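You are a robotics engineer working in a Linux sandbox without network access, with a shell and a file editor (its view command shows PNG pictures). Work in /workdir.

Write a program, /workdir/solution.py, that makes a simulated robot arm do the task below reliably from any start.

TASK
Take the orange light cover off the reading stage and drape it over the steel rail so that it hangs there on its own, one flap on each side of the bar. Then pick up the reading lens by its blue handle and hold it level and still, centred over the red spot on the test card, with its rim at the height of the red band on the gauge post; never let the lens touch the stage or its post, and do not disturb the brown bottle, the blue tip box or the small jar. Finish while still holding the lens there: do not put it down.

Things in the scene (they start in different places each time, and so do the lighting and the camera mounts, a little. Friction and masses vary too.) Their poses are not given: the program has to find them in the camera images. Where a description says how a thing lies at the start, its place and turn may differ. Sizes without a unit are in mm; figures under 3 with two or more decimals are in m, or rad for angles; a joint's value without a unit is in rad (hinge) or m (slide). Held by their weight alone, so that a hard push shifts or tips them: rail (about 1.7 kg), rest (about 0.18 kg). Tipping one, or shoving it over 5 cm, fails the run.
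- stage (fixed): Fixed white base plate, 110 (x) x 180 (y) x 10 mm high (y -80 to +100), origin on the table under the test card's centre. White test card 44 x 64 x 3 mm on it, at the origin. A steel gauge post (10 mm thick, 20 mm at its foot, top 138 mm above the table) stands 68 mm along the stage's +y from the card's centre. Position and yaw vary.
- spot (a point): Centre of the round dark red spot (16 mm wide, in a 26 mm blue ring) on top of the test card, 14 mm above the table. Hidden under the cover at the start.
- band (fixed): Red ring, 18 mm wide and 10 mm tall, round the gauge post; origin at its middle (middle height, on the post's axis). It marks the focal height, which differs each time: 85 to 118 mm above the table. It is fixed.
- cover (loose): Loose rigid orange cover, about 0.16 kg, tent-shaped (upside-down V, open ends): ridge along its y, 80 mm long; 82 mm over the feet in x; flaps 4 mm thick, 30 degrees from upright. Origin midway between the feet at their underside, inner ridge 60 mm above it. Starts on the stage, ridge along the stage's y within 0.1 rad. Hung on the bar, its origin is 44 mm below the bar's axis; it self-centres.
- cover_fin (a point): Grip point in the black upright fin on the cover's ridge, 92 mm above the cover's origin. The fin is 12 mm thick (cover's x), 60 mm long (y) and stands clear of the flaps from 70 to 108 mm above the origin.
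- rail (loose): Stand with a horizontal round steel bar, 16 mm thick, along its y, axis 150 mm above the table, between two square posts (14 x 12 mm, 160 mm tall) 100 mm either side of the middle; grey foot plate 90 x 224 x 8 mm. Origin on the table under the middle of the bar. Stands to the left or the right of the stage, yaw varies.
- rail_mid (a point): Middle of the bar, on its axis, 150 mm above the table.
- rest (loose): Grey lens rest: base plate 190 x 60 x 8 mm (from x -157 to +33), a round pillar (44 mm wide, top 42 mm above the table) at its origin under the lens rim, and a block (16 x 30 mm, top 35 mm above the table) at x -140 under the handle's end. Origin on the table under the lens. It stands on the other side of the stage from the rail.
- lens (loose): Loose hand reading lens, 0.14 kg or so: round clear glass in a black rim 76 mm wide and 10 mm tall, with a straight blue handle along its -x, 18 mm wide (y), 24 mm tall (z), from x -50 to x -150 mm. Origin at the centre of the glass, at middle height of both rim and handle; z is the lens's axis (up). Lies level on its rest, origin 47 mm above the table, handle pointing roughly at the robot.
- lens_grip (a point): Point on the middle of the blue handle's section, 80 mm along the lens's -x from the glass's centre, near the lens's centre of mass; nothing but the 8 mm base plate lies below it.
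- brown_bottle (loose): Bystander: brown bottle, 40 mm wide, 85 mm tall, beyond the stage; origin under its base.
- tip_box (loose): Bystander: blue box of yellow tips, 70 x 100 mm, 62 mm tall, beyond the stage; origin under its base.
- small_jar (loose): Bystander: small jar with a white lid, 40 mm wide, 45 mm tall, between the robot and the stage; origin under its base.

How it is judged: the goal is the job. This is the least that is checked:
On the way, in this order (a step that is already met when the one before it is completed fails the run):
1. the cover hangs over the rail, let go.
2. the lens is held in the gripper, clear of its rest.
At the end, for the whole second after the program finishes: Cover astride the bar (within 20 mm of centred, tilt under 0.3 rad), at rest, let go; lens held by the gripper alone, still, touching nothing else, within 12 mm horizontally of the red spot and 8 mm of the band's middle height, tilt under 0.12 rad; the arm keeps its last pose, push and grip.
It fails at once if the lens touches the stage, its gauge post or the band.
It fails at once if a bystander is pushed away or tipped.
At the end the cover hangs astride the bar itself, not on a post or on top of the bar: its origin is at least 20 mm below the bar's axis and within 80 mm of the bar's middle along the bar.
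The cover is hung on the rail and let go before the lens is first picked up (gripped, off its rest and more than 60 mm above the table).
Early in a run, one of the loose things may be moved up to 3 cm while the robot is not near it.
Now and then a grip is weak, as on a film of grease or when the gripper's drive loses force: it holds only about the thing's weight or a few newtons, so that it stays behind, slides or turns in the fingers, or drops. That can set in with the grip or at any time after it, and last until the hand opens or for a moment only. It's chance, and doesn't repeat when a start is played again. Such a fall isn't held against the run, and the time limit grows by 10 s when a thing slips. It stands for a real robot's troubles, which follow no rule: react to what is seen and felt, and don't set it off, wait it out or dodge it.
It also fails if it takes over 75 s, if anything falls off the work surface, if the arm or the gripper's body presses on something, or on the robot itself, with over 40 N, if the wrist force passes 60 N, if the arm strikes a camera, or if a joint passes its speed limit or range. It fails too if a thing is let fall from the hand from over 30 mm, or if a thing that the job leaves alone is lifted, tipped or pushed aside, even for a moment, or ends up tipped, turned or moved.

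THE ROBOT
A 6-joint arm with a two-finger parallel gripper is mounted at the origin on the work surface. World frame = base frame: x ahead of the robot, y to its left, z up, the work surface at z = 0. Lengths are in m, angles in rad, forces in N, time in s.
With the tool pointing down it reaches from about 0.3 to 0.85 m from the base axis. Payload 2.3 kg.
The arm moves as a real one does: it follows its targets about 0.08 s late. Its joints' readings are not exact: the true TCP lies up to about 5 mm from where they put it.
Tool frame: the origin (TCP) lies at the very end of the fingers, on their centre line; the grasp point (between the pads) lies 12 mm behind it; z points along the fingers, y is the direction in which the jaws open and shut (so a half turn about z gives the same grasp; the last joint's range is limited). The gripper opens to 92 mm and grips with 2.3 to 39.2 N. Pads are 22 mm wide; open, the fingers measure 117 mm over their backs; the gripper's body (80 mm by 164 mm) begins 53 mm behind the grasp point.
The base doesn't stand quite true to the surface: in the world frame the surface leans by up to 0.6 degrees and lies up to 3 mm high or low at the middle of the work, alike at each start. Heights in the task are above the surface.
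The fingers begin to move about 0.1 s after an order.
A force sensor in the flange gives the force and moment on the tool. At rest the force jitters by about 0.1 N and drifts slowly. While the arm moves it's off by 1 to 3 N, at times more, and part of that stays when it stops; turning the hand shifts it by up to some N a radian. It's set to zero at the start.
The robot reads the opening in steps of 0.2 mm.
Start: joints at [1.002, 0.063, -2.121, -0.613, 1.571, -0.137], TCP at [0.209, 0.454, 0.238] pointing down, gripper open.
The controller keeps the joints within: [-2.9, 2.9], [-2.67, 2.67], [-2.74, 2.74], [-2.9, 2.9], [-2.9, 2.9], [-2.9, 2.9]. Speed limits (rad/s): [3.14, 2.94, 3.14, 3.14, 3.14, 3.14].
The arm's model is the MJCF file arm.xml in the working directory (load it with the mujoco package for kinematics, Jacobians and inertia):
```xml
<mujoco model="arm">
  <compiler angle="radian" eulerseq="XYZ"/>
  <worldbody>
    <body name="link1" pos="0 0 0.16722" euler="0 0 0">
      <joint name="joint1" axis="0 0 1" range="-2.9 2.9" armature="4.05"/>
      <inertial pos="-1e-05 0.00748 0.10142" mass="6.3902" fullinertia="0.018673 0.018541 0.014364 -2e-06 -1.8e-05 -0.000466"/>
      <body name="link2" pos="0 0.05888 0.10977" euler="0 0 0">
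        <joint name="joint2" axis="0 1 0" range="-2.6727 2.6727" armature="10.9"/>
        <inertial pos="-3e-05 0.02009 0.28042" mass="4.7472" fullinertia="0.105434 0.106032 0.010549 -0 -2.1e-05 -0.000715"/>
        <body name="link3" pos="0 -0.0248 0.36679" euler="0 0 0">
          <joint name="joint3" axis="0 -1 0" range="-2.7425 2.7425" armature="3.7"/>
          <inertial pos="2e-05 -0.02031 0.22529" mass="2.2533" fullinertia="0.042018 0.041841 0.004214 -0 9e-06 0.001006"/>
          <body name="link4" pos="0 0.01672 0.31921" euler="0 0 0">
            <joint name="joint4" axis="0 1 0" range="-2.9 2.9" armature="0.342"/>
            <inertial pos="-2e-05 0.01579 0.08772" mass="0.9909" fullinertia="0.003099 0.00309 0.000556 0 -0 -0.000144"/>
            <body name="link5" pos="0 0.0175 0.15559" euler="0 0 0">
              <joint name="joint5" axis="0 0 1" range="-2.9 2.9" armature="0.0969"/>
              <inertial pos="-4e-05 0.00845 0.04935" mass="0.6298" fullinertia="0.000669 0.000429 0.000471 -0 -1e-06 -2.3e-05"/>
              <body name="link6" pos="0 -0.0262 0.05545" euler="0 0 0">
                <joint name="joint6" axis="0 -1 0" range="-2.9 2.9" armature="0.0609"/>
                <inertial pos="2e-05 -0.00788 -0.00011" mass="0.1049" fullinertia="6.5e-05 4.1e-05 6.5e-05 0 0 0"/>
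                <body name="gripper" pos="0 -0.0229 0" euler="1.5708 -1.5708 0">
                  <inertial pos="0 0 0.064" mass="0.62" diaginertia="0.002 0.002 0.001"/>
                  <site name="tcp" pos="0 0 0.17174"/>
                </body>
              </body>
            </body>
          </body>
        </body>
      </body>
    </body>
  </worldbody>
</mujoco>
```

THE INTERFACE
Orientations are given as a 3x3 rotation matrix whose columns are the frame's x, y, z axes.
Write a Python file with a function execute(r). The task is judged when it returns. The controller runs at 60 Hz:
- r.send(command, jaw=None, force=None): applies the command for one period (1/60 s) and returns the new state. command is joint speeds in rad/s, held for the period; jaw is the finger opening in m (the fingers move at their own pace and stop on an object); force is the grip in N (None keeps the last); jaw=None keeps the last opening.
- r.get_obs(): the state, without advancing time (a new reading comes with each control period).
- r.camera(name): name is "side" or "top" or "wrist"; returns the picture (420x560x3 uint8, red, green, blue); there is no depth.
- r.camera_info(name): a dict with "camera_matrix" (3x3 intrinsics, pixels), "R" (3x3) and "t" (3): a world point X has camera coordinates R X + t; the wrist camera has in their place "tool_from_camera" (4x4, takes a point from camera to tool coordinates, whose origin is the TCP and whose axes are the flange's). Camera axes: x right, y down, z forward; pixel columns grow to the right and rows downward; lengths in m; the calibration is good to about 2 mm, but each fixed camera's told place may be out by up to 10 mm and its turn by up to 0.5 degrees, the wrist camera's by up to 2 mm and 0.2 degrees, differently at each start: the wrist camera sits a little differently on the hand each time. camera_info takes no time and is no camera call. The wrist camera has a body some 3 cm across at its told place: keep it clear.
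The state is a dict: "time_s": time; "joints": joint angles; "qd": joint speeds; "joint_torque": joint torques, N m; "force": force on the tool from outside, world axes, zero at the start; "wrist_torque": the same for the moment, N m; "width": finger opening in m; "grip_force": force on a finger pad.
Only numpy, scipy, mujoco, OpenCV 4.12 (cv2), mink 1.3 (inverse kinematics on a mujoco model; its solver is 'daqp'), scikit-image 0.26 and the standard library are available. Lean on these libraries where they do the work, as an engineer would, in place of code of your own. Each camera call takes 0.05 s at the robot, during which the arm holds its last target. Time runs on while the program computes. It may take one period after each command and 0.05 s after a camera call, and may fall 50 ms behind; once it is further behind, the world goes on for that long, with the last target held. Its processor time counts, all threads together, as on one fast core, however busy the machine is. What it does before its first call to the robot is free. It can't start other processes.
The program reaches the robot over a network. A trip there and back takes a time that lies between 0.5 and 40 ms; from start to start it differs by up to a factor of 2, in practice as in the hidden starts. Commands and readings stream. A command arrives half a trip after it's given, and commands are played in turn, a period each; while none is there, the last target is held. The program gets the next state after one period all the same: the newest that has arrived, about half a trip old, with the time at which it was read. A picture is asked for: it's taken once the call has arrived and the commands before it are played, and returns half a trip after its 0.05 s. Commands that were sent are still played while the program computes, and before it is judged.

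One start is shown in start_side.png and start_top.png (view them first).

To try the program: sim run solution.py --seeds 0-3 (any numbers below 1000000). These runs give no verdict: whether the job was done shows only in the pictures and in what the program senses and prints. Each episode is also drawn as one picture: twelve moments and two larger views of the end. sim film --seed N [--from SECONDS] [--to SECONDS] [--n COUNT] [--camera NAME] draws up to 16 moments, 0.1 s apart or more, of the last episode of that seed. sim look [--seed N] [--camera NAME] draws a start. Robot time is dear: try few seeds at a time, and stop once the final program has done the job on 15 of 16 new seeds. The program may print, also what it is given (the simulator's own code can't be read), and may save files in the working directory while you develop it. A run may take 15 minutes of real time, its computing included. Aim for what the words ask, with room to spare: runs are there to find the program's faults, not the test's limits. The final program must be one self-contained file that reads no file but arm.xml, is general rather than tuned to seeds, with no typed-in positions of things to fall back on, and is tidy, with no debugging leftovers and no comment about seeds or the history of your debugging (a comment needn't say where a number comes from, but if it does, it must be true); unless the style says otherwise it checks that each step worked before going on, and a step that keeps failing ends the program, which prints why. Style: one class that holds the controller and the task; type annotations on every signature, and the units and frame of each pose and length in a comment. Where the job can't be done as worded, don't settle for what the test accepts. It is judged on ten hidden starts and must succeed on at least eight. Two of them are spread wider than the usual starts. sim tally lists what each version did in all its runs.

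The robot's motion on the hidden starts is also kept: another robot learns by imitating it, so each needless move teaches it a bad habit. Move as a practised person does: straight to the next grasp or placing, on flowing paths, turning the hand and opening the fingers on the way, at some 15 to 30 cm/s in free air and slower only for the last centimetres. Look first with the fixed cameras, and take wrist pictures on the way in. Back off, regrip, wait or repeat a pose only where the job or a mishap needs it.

View /workdir/start_side.png

View /workdir/start_top.png

```bash
cd /workdir; ls -la; sim --help; sim run --help; sim look --help; sim film --help; nproc; python -V
```

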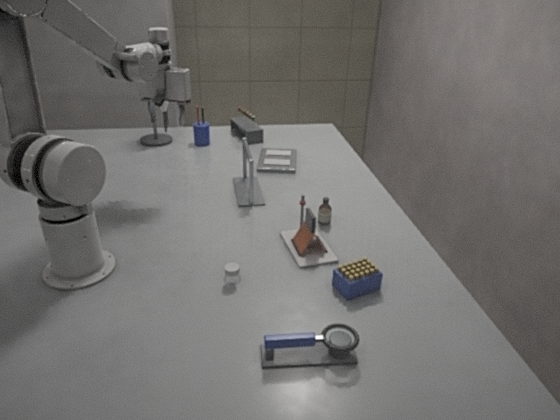

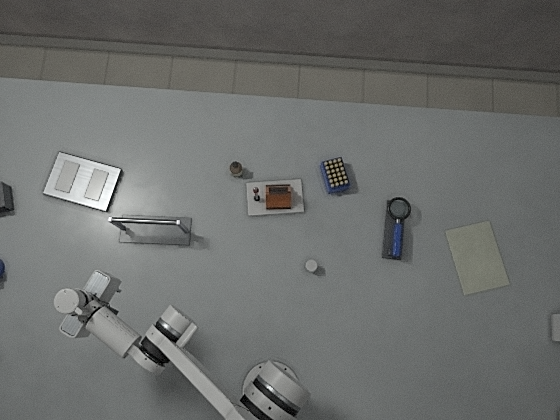

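```text
total 640
drwxr-xr-x  3 agent agent   4096 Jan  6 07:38 .
drwxr-xr-x 23 root  root    4096 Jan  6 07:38 ..
-rw-r--r--  1 agent agent   2093 Jan  1  1970 arm.xml
drwxr-xr-x  2 agent agent   4096 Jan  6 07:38 pics
-rw-r--r--  1 agent agent 312870 Jan  1  1970 start_side.png
-rw-r--r--  1 agent agent 320337 Jan  1  1970 start_top.png
usage: sim [-h] {run,look,film,tally} ...

positional arguments:
  {run,look,film,tally}

options:
  -h, --help            show this help message and exit
usage: sim run [-h] [--seeds SEEDS] [--film] program

positional arguments:
  program

options:
  -h, --help     show this help message and exit
  --seeds SEEDS
  --film
usage: sim look [-h] [--seed SEED] [--camera CAMERA]

options:
  -h, --help       show this help message and exit
  --seed SEED
  --camera CAMERA
usage: sim film [-h] [--seed SEED] [--from START] [--to STOP] [--n N]
                [--camera CAMERA]

options:
  -h, --help       show this help message and exit
  --seed SEED
  --from START
  --to STOP
  --n N
  --camera CAMERA
4
Python 3.13.15
```

```bash
cd /workdir; mkdir -p d; cat > cap.py <<'E'
import numpy as np, pickle, time, os
def execute(r):
    d={'obs':r.get_obs()}
    for c in ('top','side','wrist'):
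        d[c]=r.camera(c); d[c+'_info']=r.camera_info(c)
    n=len([f for f in os.listdir('d') if f.startswith('cap')])
    pickle.dump(d,open(f'd/cap{n}.pkl','wb'))
    print(n,{k:v for k,v in d.items() if k.endswith('info') or k=='obs'})
E
time sim run cap.py --seeds 0-1; ls d pics; sim look --seed 2; sim tally
```

```text
seed 0: ran (1.55 s)
  peaks (forces smoothed over 0.04 s; joint_speed as a share of its limit): {'wrist_N': 0.01, 'joint_speed': 0.0}
  printed:
    0 {'obs': {'time_s': 0.0, 'joints': array([ 1.00199646,  0.06341814, -2.12153189, -0.61256409,  1.57080055,
           -0.1370075 ]), 'qd': array([ 0.0015881 , -0.00080775, -0.00289804, -0.00150823, -0.00283996,
           -0.00028501]), 'joint_torque': array([ 4.71640618e-02, -1.82098117e+01,  1.36763625e+01, -3.72486150e+00,
           -7.37749530e-03,  1.31743129e-02]), 'force': array([0., 0., 0.]), 'wrist_torque': array([-5.53133737e-05, -7.78276840e-04,  4.70787754e-04]), 'grip_force': 0.0, 'width': 0.091715}, 'top_info': {'camera_matrix': array([[535.60117909,   0.        , 276.28715096],
           [  0.        , 535.60117909, 205.7595309 ],
           [  0.        ,   0.        ,   1.        ]]), 'R': array([[ 0.01568606, -0.99985446,  0.00670929],
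           [-0.97547198, -0.01677633, -0.21948342],
           [ 0.21956403, -0.0031019 , -0.97559316]]), 't': array([-0.00528014,  0.53935718,  1.63002297])}, 'side_info': {'camera_matrix': array([[445.16646543,   0.        , 280.25516778],
           [  0.        , 445.16646543, 211.24863951],
           [  0.        ,   0.        ,   1.        ]]), 'R': array([[ 0.9797669 , -0.19962864, -0.0143258 ],
           [-0.11209631, -0.48804615, -0.86558961],
           [ 0.16580482,  0.84968192, -0.5005491 ]]), 't': array([-0.51676712,  0.15293128,  1.11764932])}, 'wrist_info': {'camera_matrix': array([[314.59979703,   0.        , 276.86395269],
           [  0.        , 314.59979703, 205.06580182],
           [  0.        ,   0.        ,   1.        ]]), 'tool_from_camera': array([[ 5.80266911e-04, -9.67489911e-01, -2.52908946e-01,
             6.86434049e-02],
           [ 9.99999458e-01,  7.79894199e-04, -6.89074764e-04,
             1.27051650e-02],
           [ 8.63915102e-04, -2.52908409e-01,  9.67489840e-01,
            -1.51537397e-01],
           [ 0.00000000e+00,  0.00000000e+00,  0.00000000e+00,
             1.00000000e+00]])}}
seed 1: ran (1.57 s)
  peaks (forces smoothed over 0.04 s; joint_speed as a share of its limit): {'wrist_N': 0.01, 'joint_speed': 0.0}
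  printed:
    1 {'obs': {'time_s': 0.0, 'joints': array([ 1.00199991,  0.0634213 , -2.12153669, -0.61256751,  1.57080152,
           -0.1369984 ]), 'qd': array([-0.0004516 ,  0.0006301 , -0.002463  , -0.0004034 ,  0.0028359 ,
            0.00228863]), 'joint_torque': array([  0.05426182, -18.25273183,  13.69256207,  -3.72000075,
             0.0287911 ,   0.03056188]), 'force': array([0., 0., 0.]), 'wrist_torque': array([0.00902067, 0.00601343, 0.00339909]), 'grip_force': 0.0, 'width': 0.091715}, 'top_info': {'camera_matrix': array([[535.60117909,   0.        , 276.28715096],
           [  0.        , 535.60117909, 205.7595309 ],
           [  0.        ,   0.        ,   1.        ]]), 'R': array([[-7.39150011e-02, -9.97264309e-01, -6.85520573e-04],
           [-9.71527815e-01,  7.21625944e-02, -2.25668484e-01],
           [ 2.25100594e-01, -1.60142840e-02, -9.74203914e-01]]), 't': array([0.0440422 , 0.5366454 , 1.60762586])}, 'side_info': {'camera_matrix': array([[445.16646543,   0.        , 280.25516778],
           [  0.        , 445.16646543, 211.24863951],
           [  0.        ,   0.        ,   1.        ]]), 'R': array([[ 0.98612311, -0.16588128, -0.00667875],
           [-0.08722259, -0.48344758, -0.87101702],
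           [ 0.1412566 ,  0.85951256, -0.49120743]]), 't': array([-0.50802268,  0.14953223,  1.12759616])}, 'wrist_info': {'camera_matrix': array([[314.59979703,   0.        , 276.86395269],
           [  0.        , 314.59979703, 205.06580182],
           [  0.        ,   0.        ,   1.        ]]), 'tool_from_camera': array([[ 5.80266911e-04, -9.67489911e-01, -2.52908946e-01,
             6.86434358e-02],
           [ 9.99999458e-01,  7.79894199e-04, -6.89074764e-04,
             1.27047631e-02],
           [ 8.63915102e-04, -2.52908409e-01,  9.67489840e-01,
            -1.51535695e-01],
           [ 0.00000000e+00,  0.00000000e+00,  0.00000000e+00,
             1.00000000e+00]])}}
2 run
d:
cap0.pkl
cap1.pkl

pics:
picture: /workdir/pics/look_1.png
version 1, cap.py: 2 runs, on seeds 0-1; peak wrist force 0 N, highest fall 0 mm, largest shift of a thing to be left alone 0 mm
The program as it stands hasn't run.

real	0m2.909s
user	0m0.029s
sys	0m0.007s
```

View /workdir/pics/look_1.png

```bash
cd /workdir; python -c "
import cv2,pickle,numpy as np
print(cv2.imread('pics/look_1.png').shape)
ims=[]
for i in (0,1):
    d=pickle.load(open(f'd/cap{i}.pkl','rb'))
    ims.append(np.hstack([d[c] for c in ('top','side','wrist')]))
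cv2.imwrite('v.png',np.vstack(ims)[...,::-1])
"; sim look --seed 3 --camera top;  sim look --seed 3 --camera wrist; python -c "
import cv2
print(cv2.imread('/workdir/pics/look_2.png').shape)"
```

View /workdir/v.png

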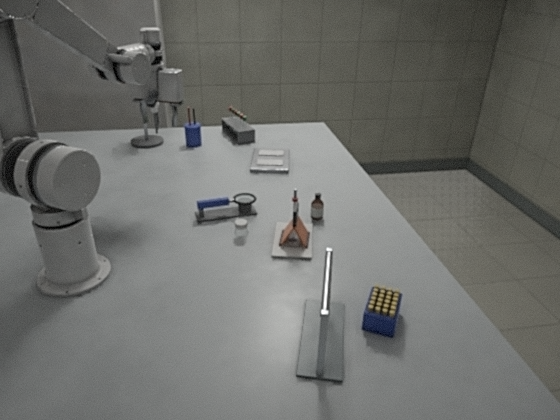

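```text
(420, 560, 3)
picture: /workdir/pics/look_2.png
picture: /workdir/pics/look_3.png
(420, 560, 3)
```

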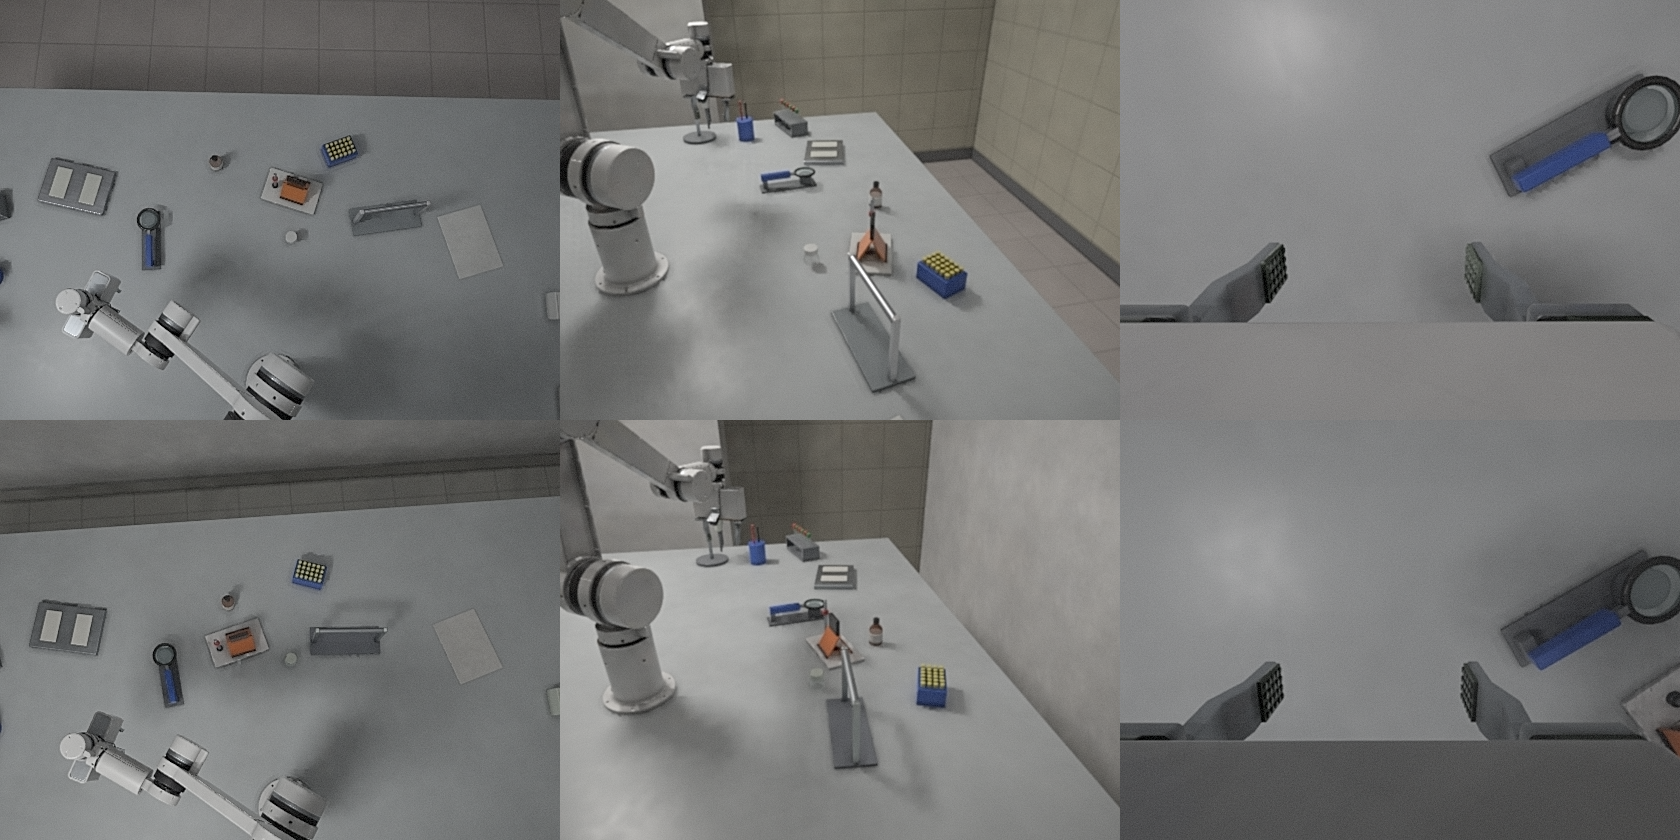

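```bash
cd /workdir; for s in $(seq 2 17); do p=$(sim look --seed $s --camera top | awk '{print $2}'); cp $p d/top_$s.png; p=$(sim look --seed $s --camera side | awk '{print $2}'); cp $p d/side_$s.png; done; python -c "
import cv2,numpy as np
ims=[cv2.imread(f'd/top_{s}.png')[90:330,40:520] for s in range(2,18)]
cv2.imwrite('v.png',np.vstack([np.hstack(ims[i*4:i*4+4]) for i in range(4)]))
ims=[cv2.imread(f'd/side_{s}.png')[120:420,130:480] for s in range(2,18)]
cv2.imwrite('v2.png',np.vstack([np.hstack(ims[i*4:i*4+4]) for i in range(4)]))
"
```

View /workdir/v.png

View /workdir/v2.png

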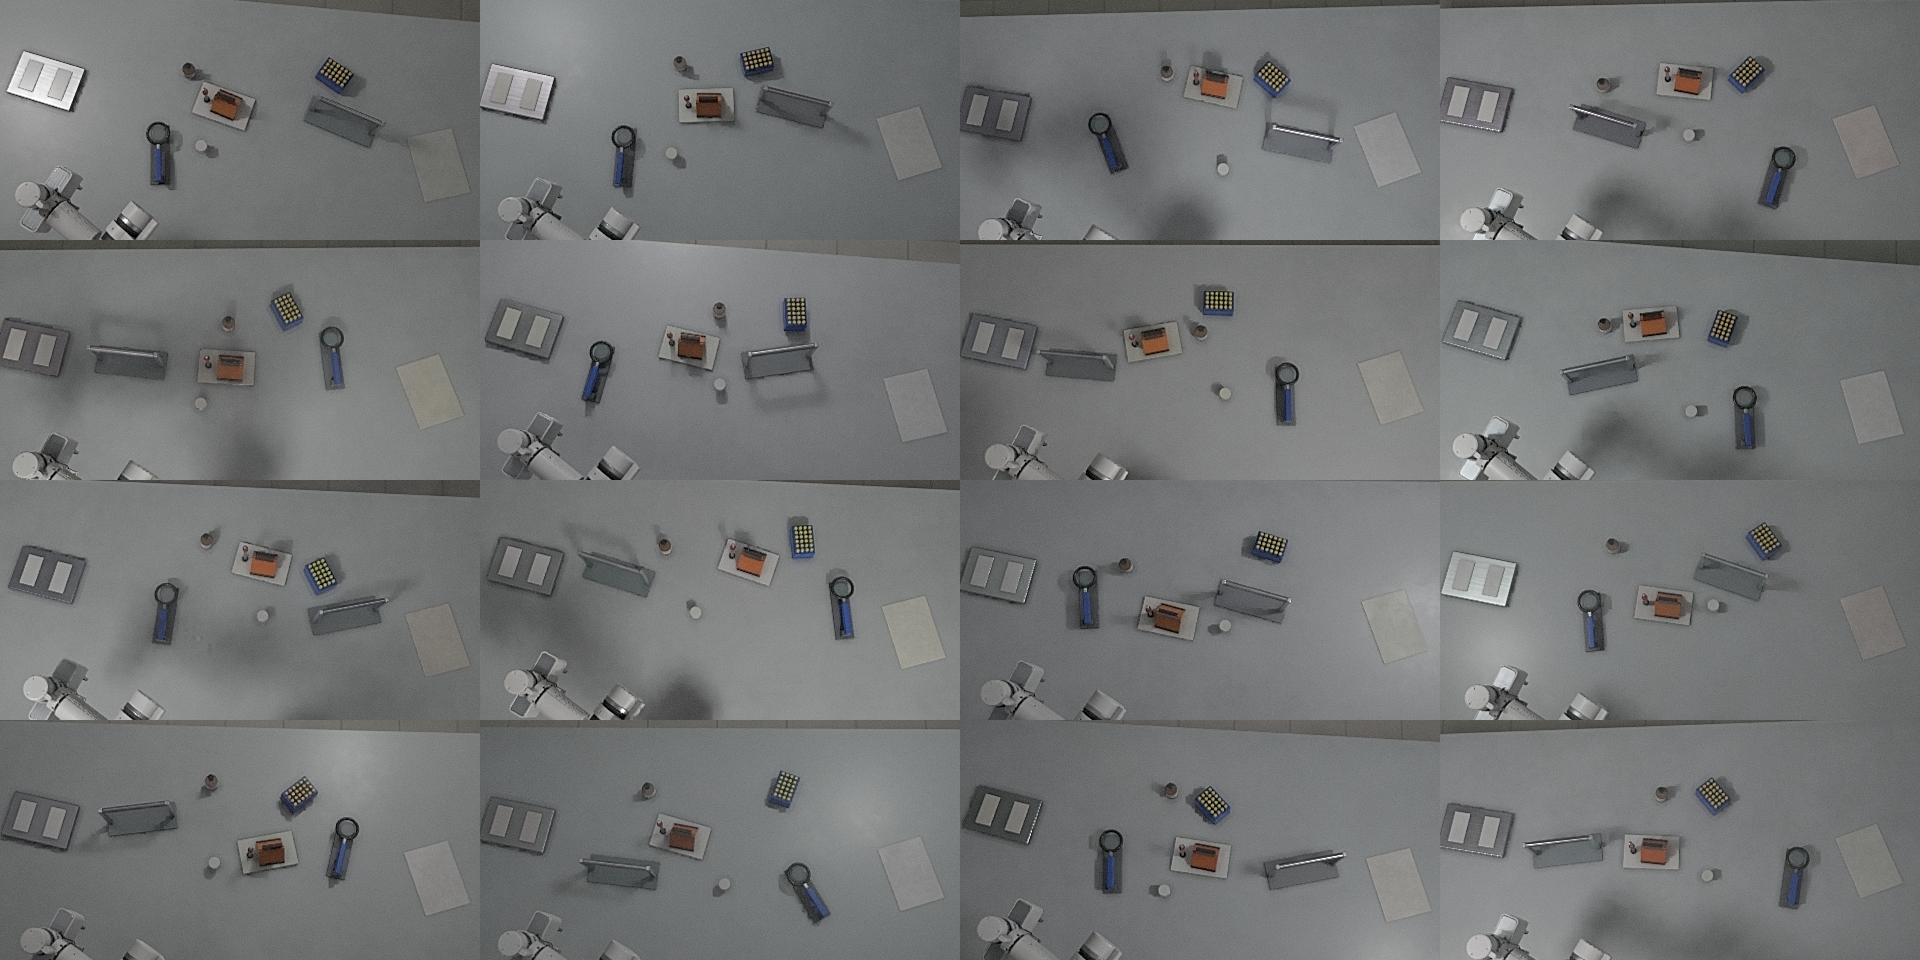

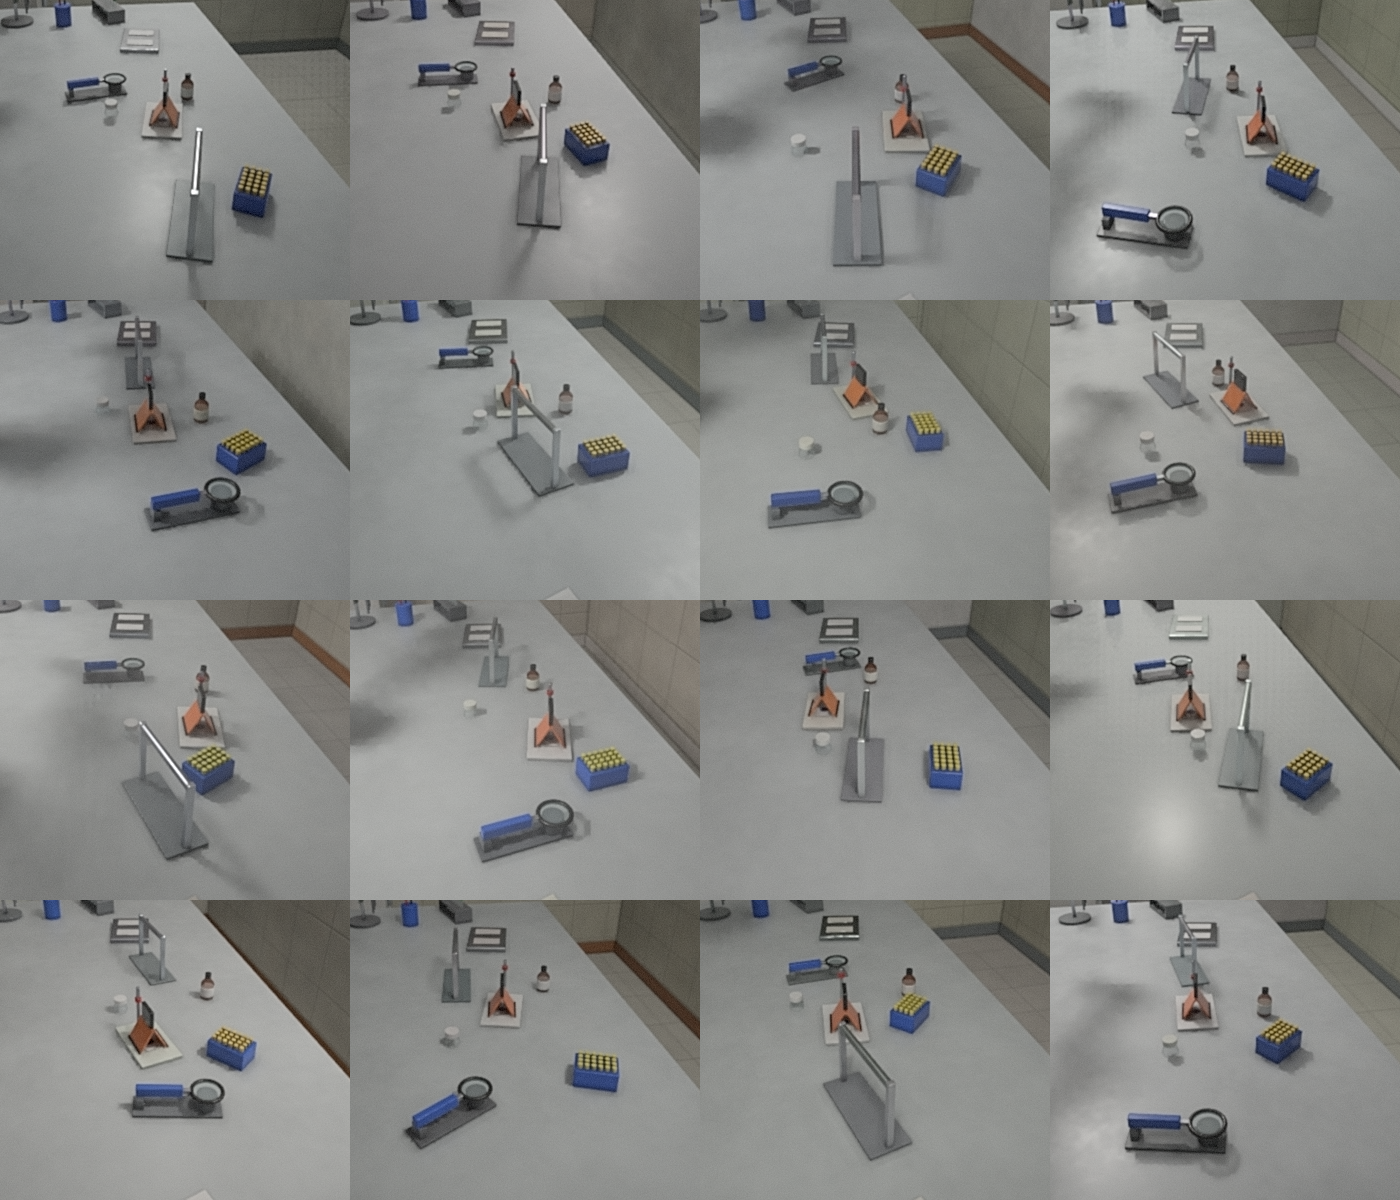

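```bash
cd /workdir; cat > t.py <<'E'
import pickle,numpy as np,mujoco,cv2
m=mujoco.MjModel.from_xml_path('arm.xml');d=mujoco.MjData(m)
D=pickle.load(open('d/cap0.pkl','rb'))
d.qpos[:]=D['obs']['joints'];mujoco.mj_forward(m,d);print(d.site_xpos,d.site_xmat.reshape(3,3))
def back(I,uv,z):
    K,R,t=I['camera_matrix'],I['R'],I['t'];c=-R.T@t;r=R.T@np.linalg.solve(K,[*uv,1]);return c+r*(z-c[2])/r[2]
I=D['top_info']
print(-I['R'].T@I['t'],-D['side_info']['R'].T@D['side_info']['t'])
print('cover',back(I,(294,189),.04),'rail',back(I,(358,215),.15),back(I,(429,203),.15),'lens',back(I,(149,219),.05),back(I,(151,265),.05),'post',back(I,(275,176),.12),back(I,(275,184),.01))
cv2.imwrite('v.png',np.vstack([cv2.resize(D['top'][130:280,120:440],None,fx=5,fy=5,interpolation=cv2.INTER_CUBIC),cv2.resize(D['side'][160:400,150:470],None,fx=5,fy=5,interpolation=cv2.INTER_CUBIC)])[...,::-1])
E
python t.py
```

View /workdir/v.png

```text
[[0.20896901 0.45369167 0.23791725]] [[ 4.18501994e-01  9.08215468e-01 -8.63096941e-04]
 [ 9.08214514e-01 -4.18502823e-01 -1.33552170e-03]
 [-1.57414997e-03 -2.24958673e-04 -9.99998736e-01]]
[0.16831623 0.00882523 1.70865464] [ 0.33814271 -0.97817041  0.68441099]
cover [ 0.60009109 -0.05258502  0.04      ] rail [ 0.49511272 -0.23959566  0.15      ] [ 0.53542262 -0.4528948   0.15      ] lens [0.49194321 0.40398956 0.05      ] [0.34719713 0.38799095 0.05      ] post [0.61968662 0.00920957 0.12      ] [0.62370088 0.00879448 0.01      ]
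```

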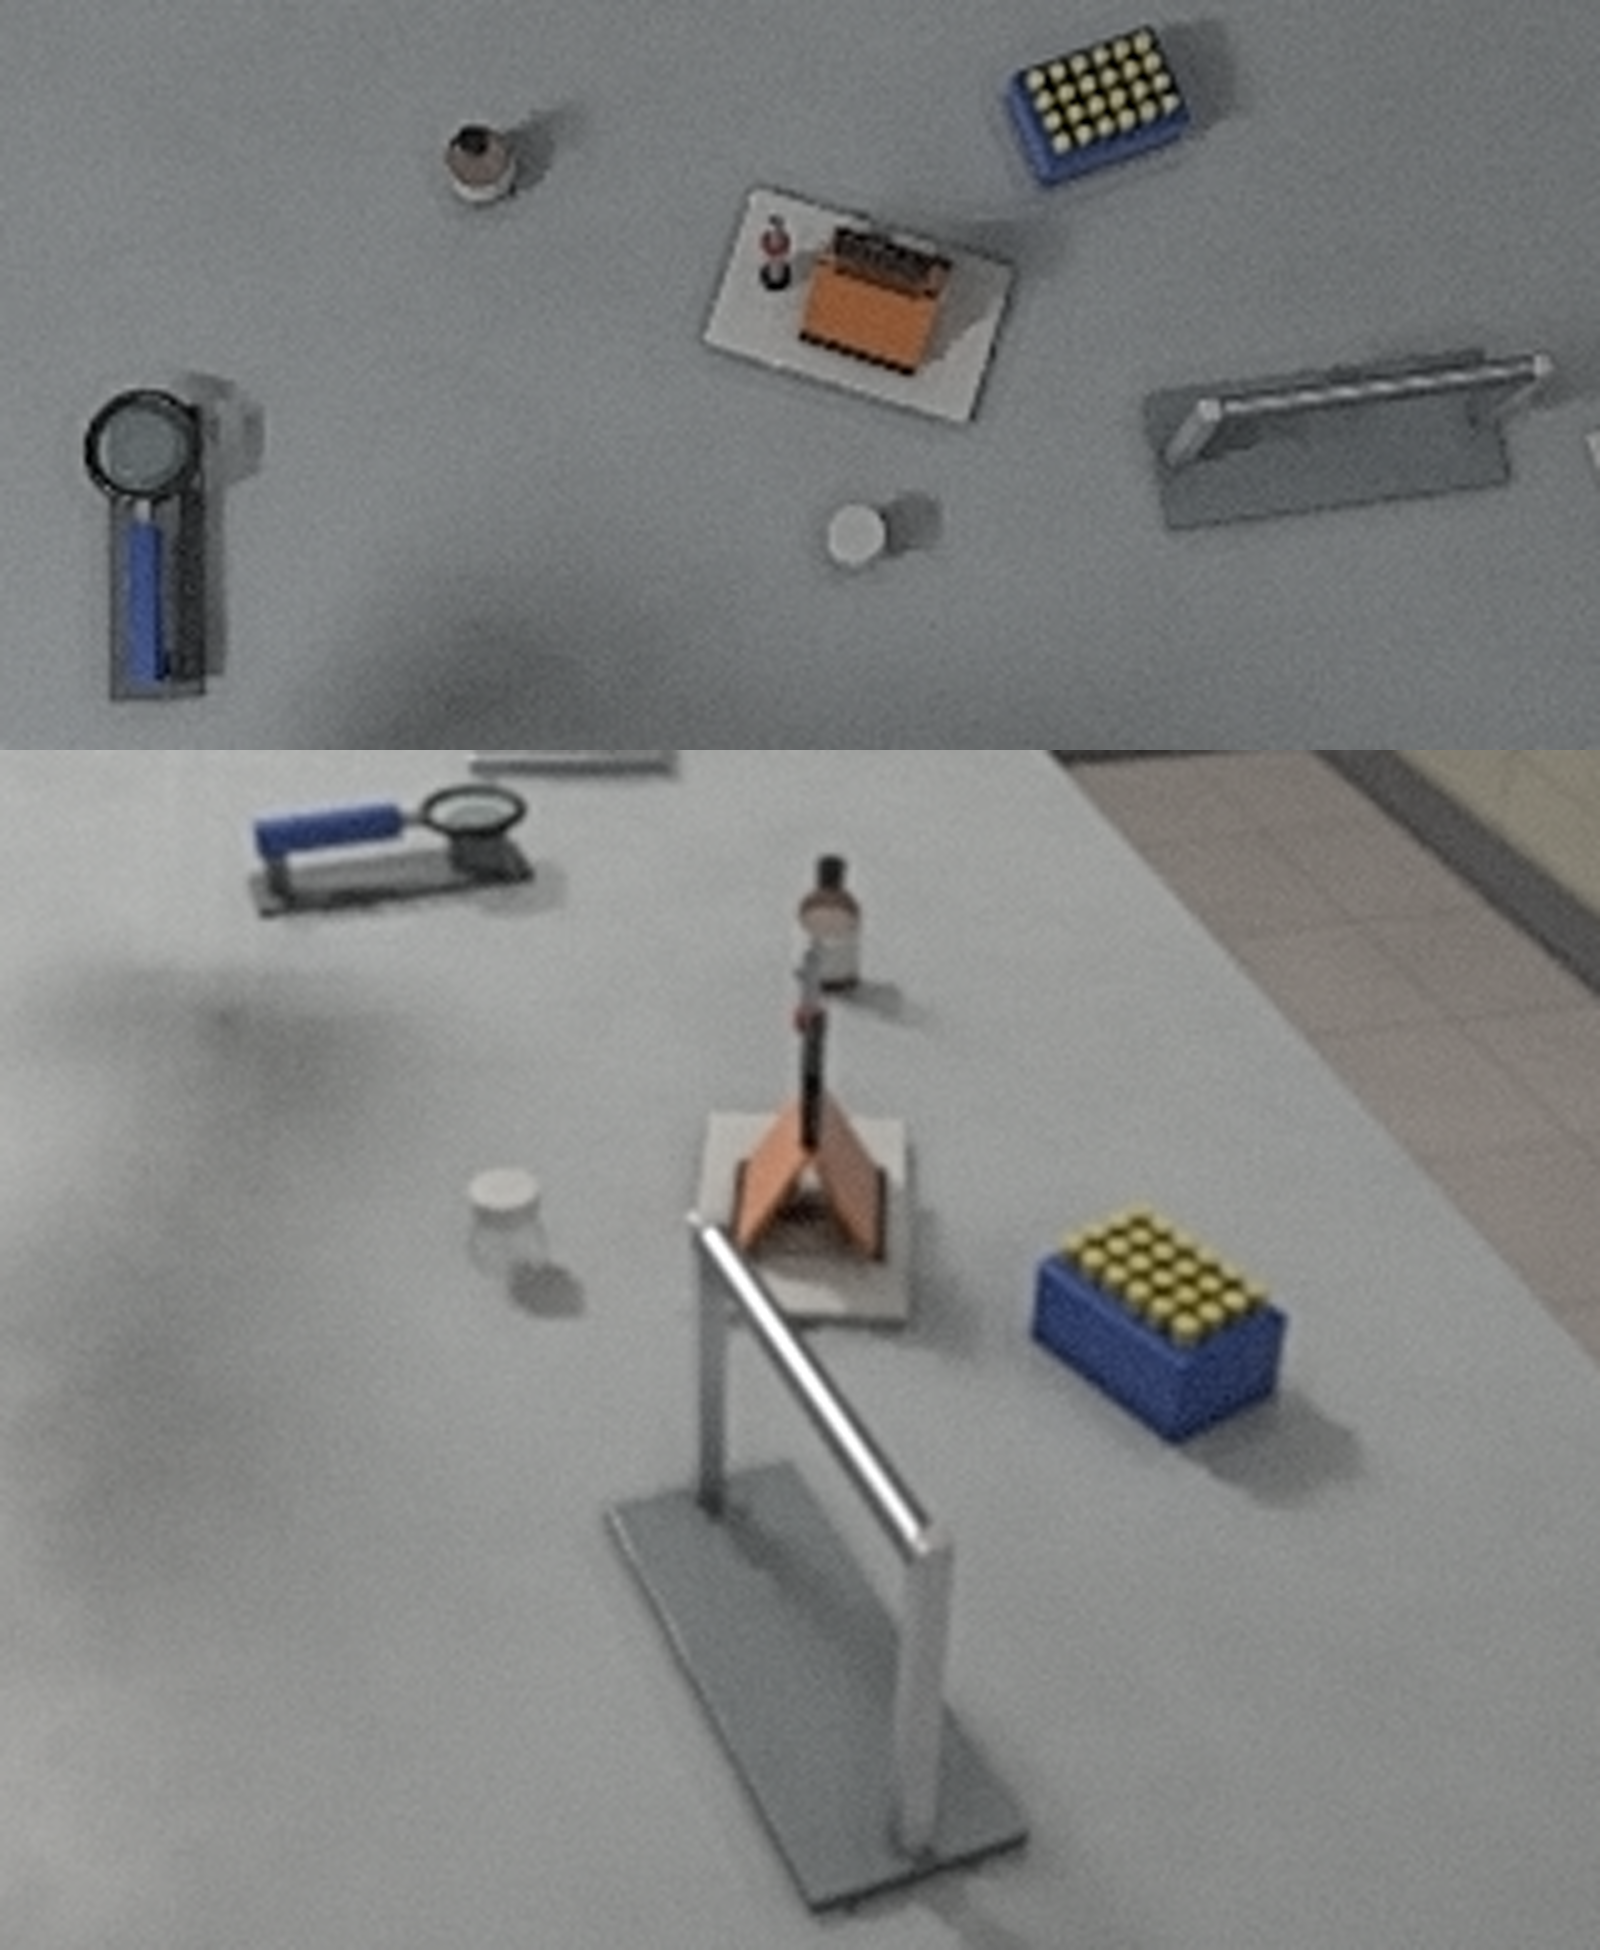

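```bash
cd /workdir; cat > ex.py <<'E'
import numpy as np, pickle, mujoco, mink, time
m=mujoco.MjModel.from_xml_path('arm.xml')
def Rt(y): return np.array([[np.cos(y),np.sin(y),0],[np.sin(y),-np.cos(y),0],[0,0,-1]])
def execute(r):
    o=r.get_obs(); cfg=mink.Configuration(m); cfg.update(o['joints'])
    task=mink.FrameTask('tcp','site',1.,.3)
    T=cfg.get_transform_frame_to_world('tcp','site').as_matrix()
    p=np.r_[T[:3,3],np.arctan2(T[1,0],T[0,0])]; log=[];pics=[]
    def pic():
        a=r.get_obs(); im=r.camera('wrist'); pics.append((a,im,r.get_obs(),len(log)))
    def go(g,dur,at=(),hold=20):
        nonlocal p
        n=int(dur*60);g=np.array(g)
        for i in range(n+hold):
            s=min(1,(i+1)/n);s=s**3*(10-15*s+6*s*s);x=p+(g-p)*s
            t0=time.process_time()
            task.set_target(mink.SE3.from_rotation_and_translation(mink.SO3.from_matrix(Rt(x[3])),x[:3]))
            v=mink.solve_ik(cfg,[task],1/60,'daqp',damping=1e-6);cfg.integrate_inplace(v,1/60)
            dt=time.process_time()-t0
            log.append((r.send(v),cfg.q.copy(),dt))
            if i in [int(a*n) for a in at]: pic()
        p=g; pic()
    go([.59,-.08,.24,1.28],2.8,(.6,.75))
    go([.60,-.05,.18,1.28],.8,(.5,))
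    go([.60,-.05,.14,1.28],.6)
    go([.60,-.05,.27,1.28],1)
    go([.515,-.346,.27,1.75],1.8,(.5,.7))
    go([.515,-.346,.21,1.75],.6)
    go([.515,-.346,.25,1.75],.5)
    go([.52,-.06,.22,-.2],2,(.7,))
    go([.41,.39,.2,.1],2.5,(.5,.7))
    go([.41,.39,.12,.1],.8)
    go([.41,.39,.08,.1],.6)
    pickle.dump((log,pics,r.camera_info('wrist')),open('d/ex.pkl','wb'))
E
sim run ex.py --seeds 0; cat > t.py <<'E'
import pickle,numpy as np,cv2
log,pics,I=pickle.load(open('d/ex.pkl','rb'))
for a,im,b,n in pics: print(n,round(a['time_s'],3),round(b['time_s'],3),[round(l[0]['time_s'],3) for l in log[n:n+4]],np.abs(log[n-1][1]-a['joints']).max().round(4),a['force'].round(2))
print(np.mean([l[2] for l in log]))
ims=[p[1][:330] for p in pics]; ims+=[ims[0]*0]*(20-len(ims))
cv2.imwrite('v.png',np.vstack([np.hstack(ims[i*4:i*4+4]) for i in range(5)])[...,::-1])
E
python t.py
```

View /workdir/v.png

```text
seed 0: ran (20.55 s)
  peaks (forces smoothed over 0.04 s; joint_speed as a share of its limit): {'wrist_N': 2.52, 'joint_speed': 0.72}
seed 0 drawn, picture: /workdir/pics/film_3_0.png
1 run
101 1.667 1.75 [1.767, 1.783, 1.8, 1.817] 0.0915 [-0.02 -0.24  0.13]
127 2.183 2.267 [2.283, 2.3, 2.317, 2.333] 0.0555 [-1.5   0.38 -0.27]
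188 3.283 3.367 [3.383, 3.4, 3.417, 3.433] 0.001 [-1.    0.44 -0.  ]
213 3.783 3.867 [3.883, 3.9, 3.917, 3.933] 0.0417 [-0.82 -0.48  0.92]
256 4.583 4.667 [4.683, 4.7, 4.717, 4.733] 0.0011 [-0.69  0.19 -0.01]
312 5.6 5.683 [5.7, 5.717, 5.733, 5.75] 0.0015 [-1.   -0.15 -0.34]
392 7.017 7.1 [7.117, 7.133, 7.15, 7.167] 0.0008 [-1.01  0.32  0.05]
447 8.017 8.1 [8.117, 8.133, 8.15, 8.167] 0.1076 [-1.92 -0.35 -0.12]
468 8.45 8.533 [8.55, 8.567, 8.583, 8.6] 0.0824 [-3.64 -0.16  0.54]
520 9.4 9.483 [9.5, 9.517, 9.533, 9.55] 0.0007 [-3.07 -0.16 -0.02]
576 10.417 10.5 [10.517, 10.533, 10.55, 10.567] 0.0017 [-3.54 -0.21  0.22]
626 11.333 11.417 [11.433, 11.45, 11.467, 11.483] 0.0015 [-3.55 -0.38 -0.07]
711 12.833 12.917 [12.933, 12.95, 12.967, 12.983] 0.1864 [ 2.7  -2.54  0.66]
766 13.833 13.917 [13.933, 13.95, 13.967, 13.983] 0.0007 [ 4.04 -5.24 -0.17]
842 15.183 15.267 [15.283, 15.3, 15.317, 15.333] 0.0743 [ 4.58 -3.48  0.26]
872 15.767 15.85 [15.867, 15.883, 15.9, 15.917] 0.0506 [ 4.38 -3.94  0.1 ]
936 16.917 17.0 [17.017, 17.033, 17.05, 17.067] 0.0007 [ 4.   -3.48 -0.05]
1004 18.133 18.217 [18.233, 18.25, 18.267, 18.283] 0.0025 [ 4.08 -3.22  0.25]
1060 19.15 19.233 [] 0.0023 [ 4.35 -3.3  -0.08]
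8.832183962264024e-05
```

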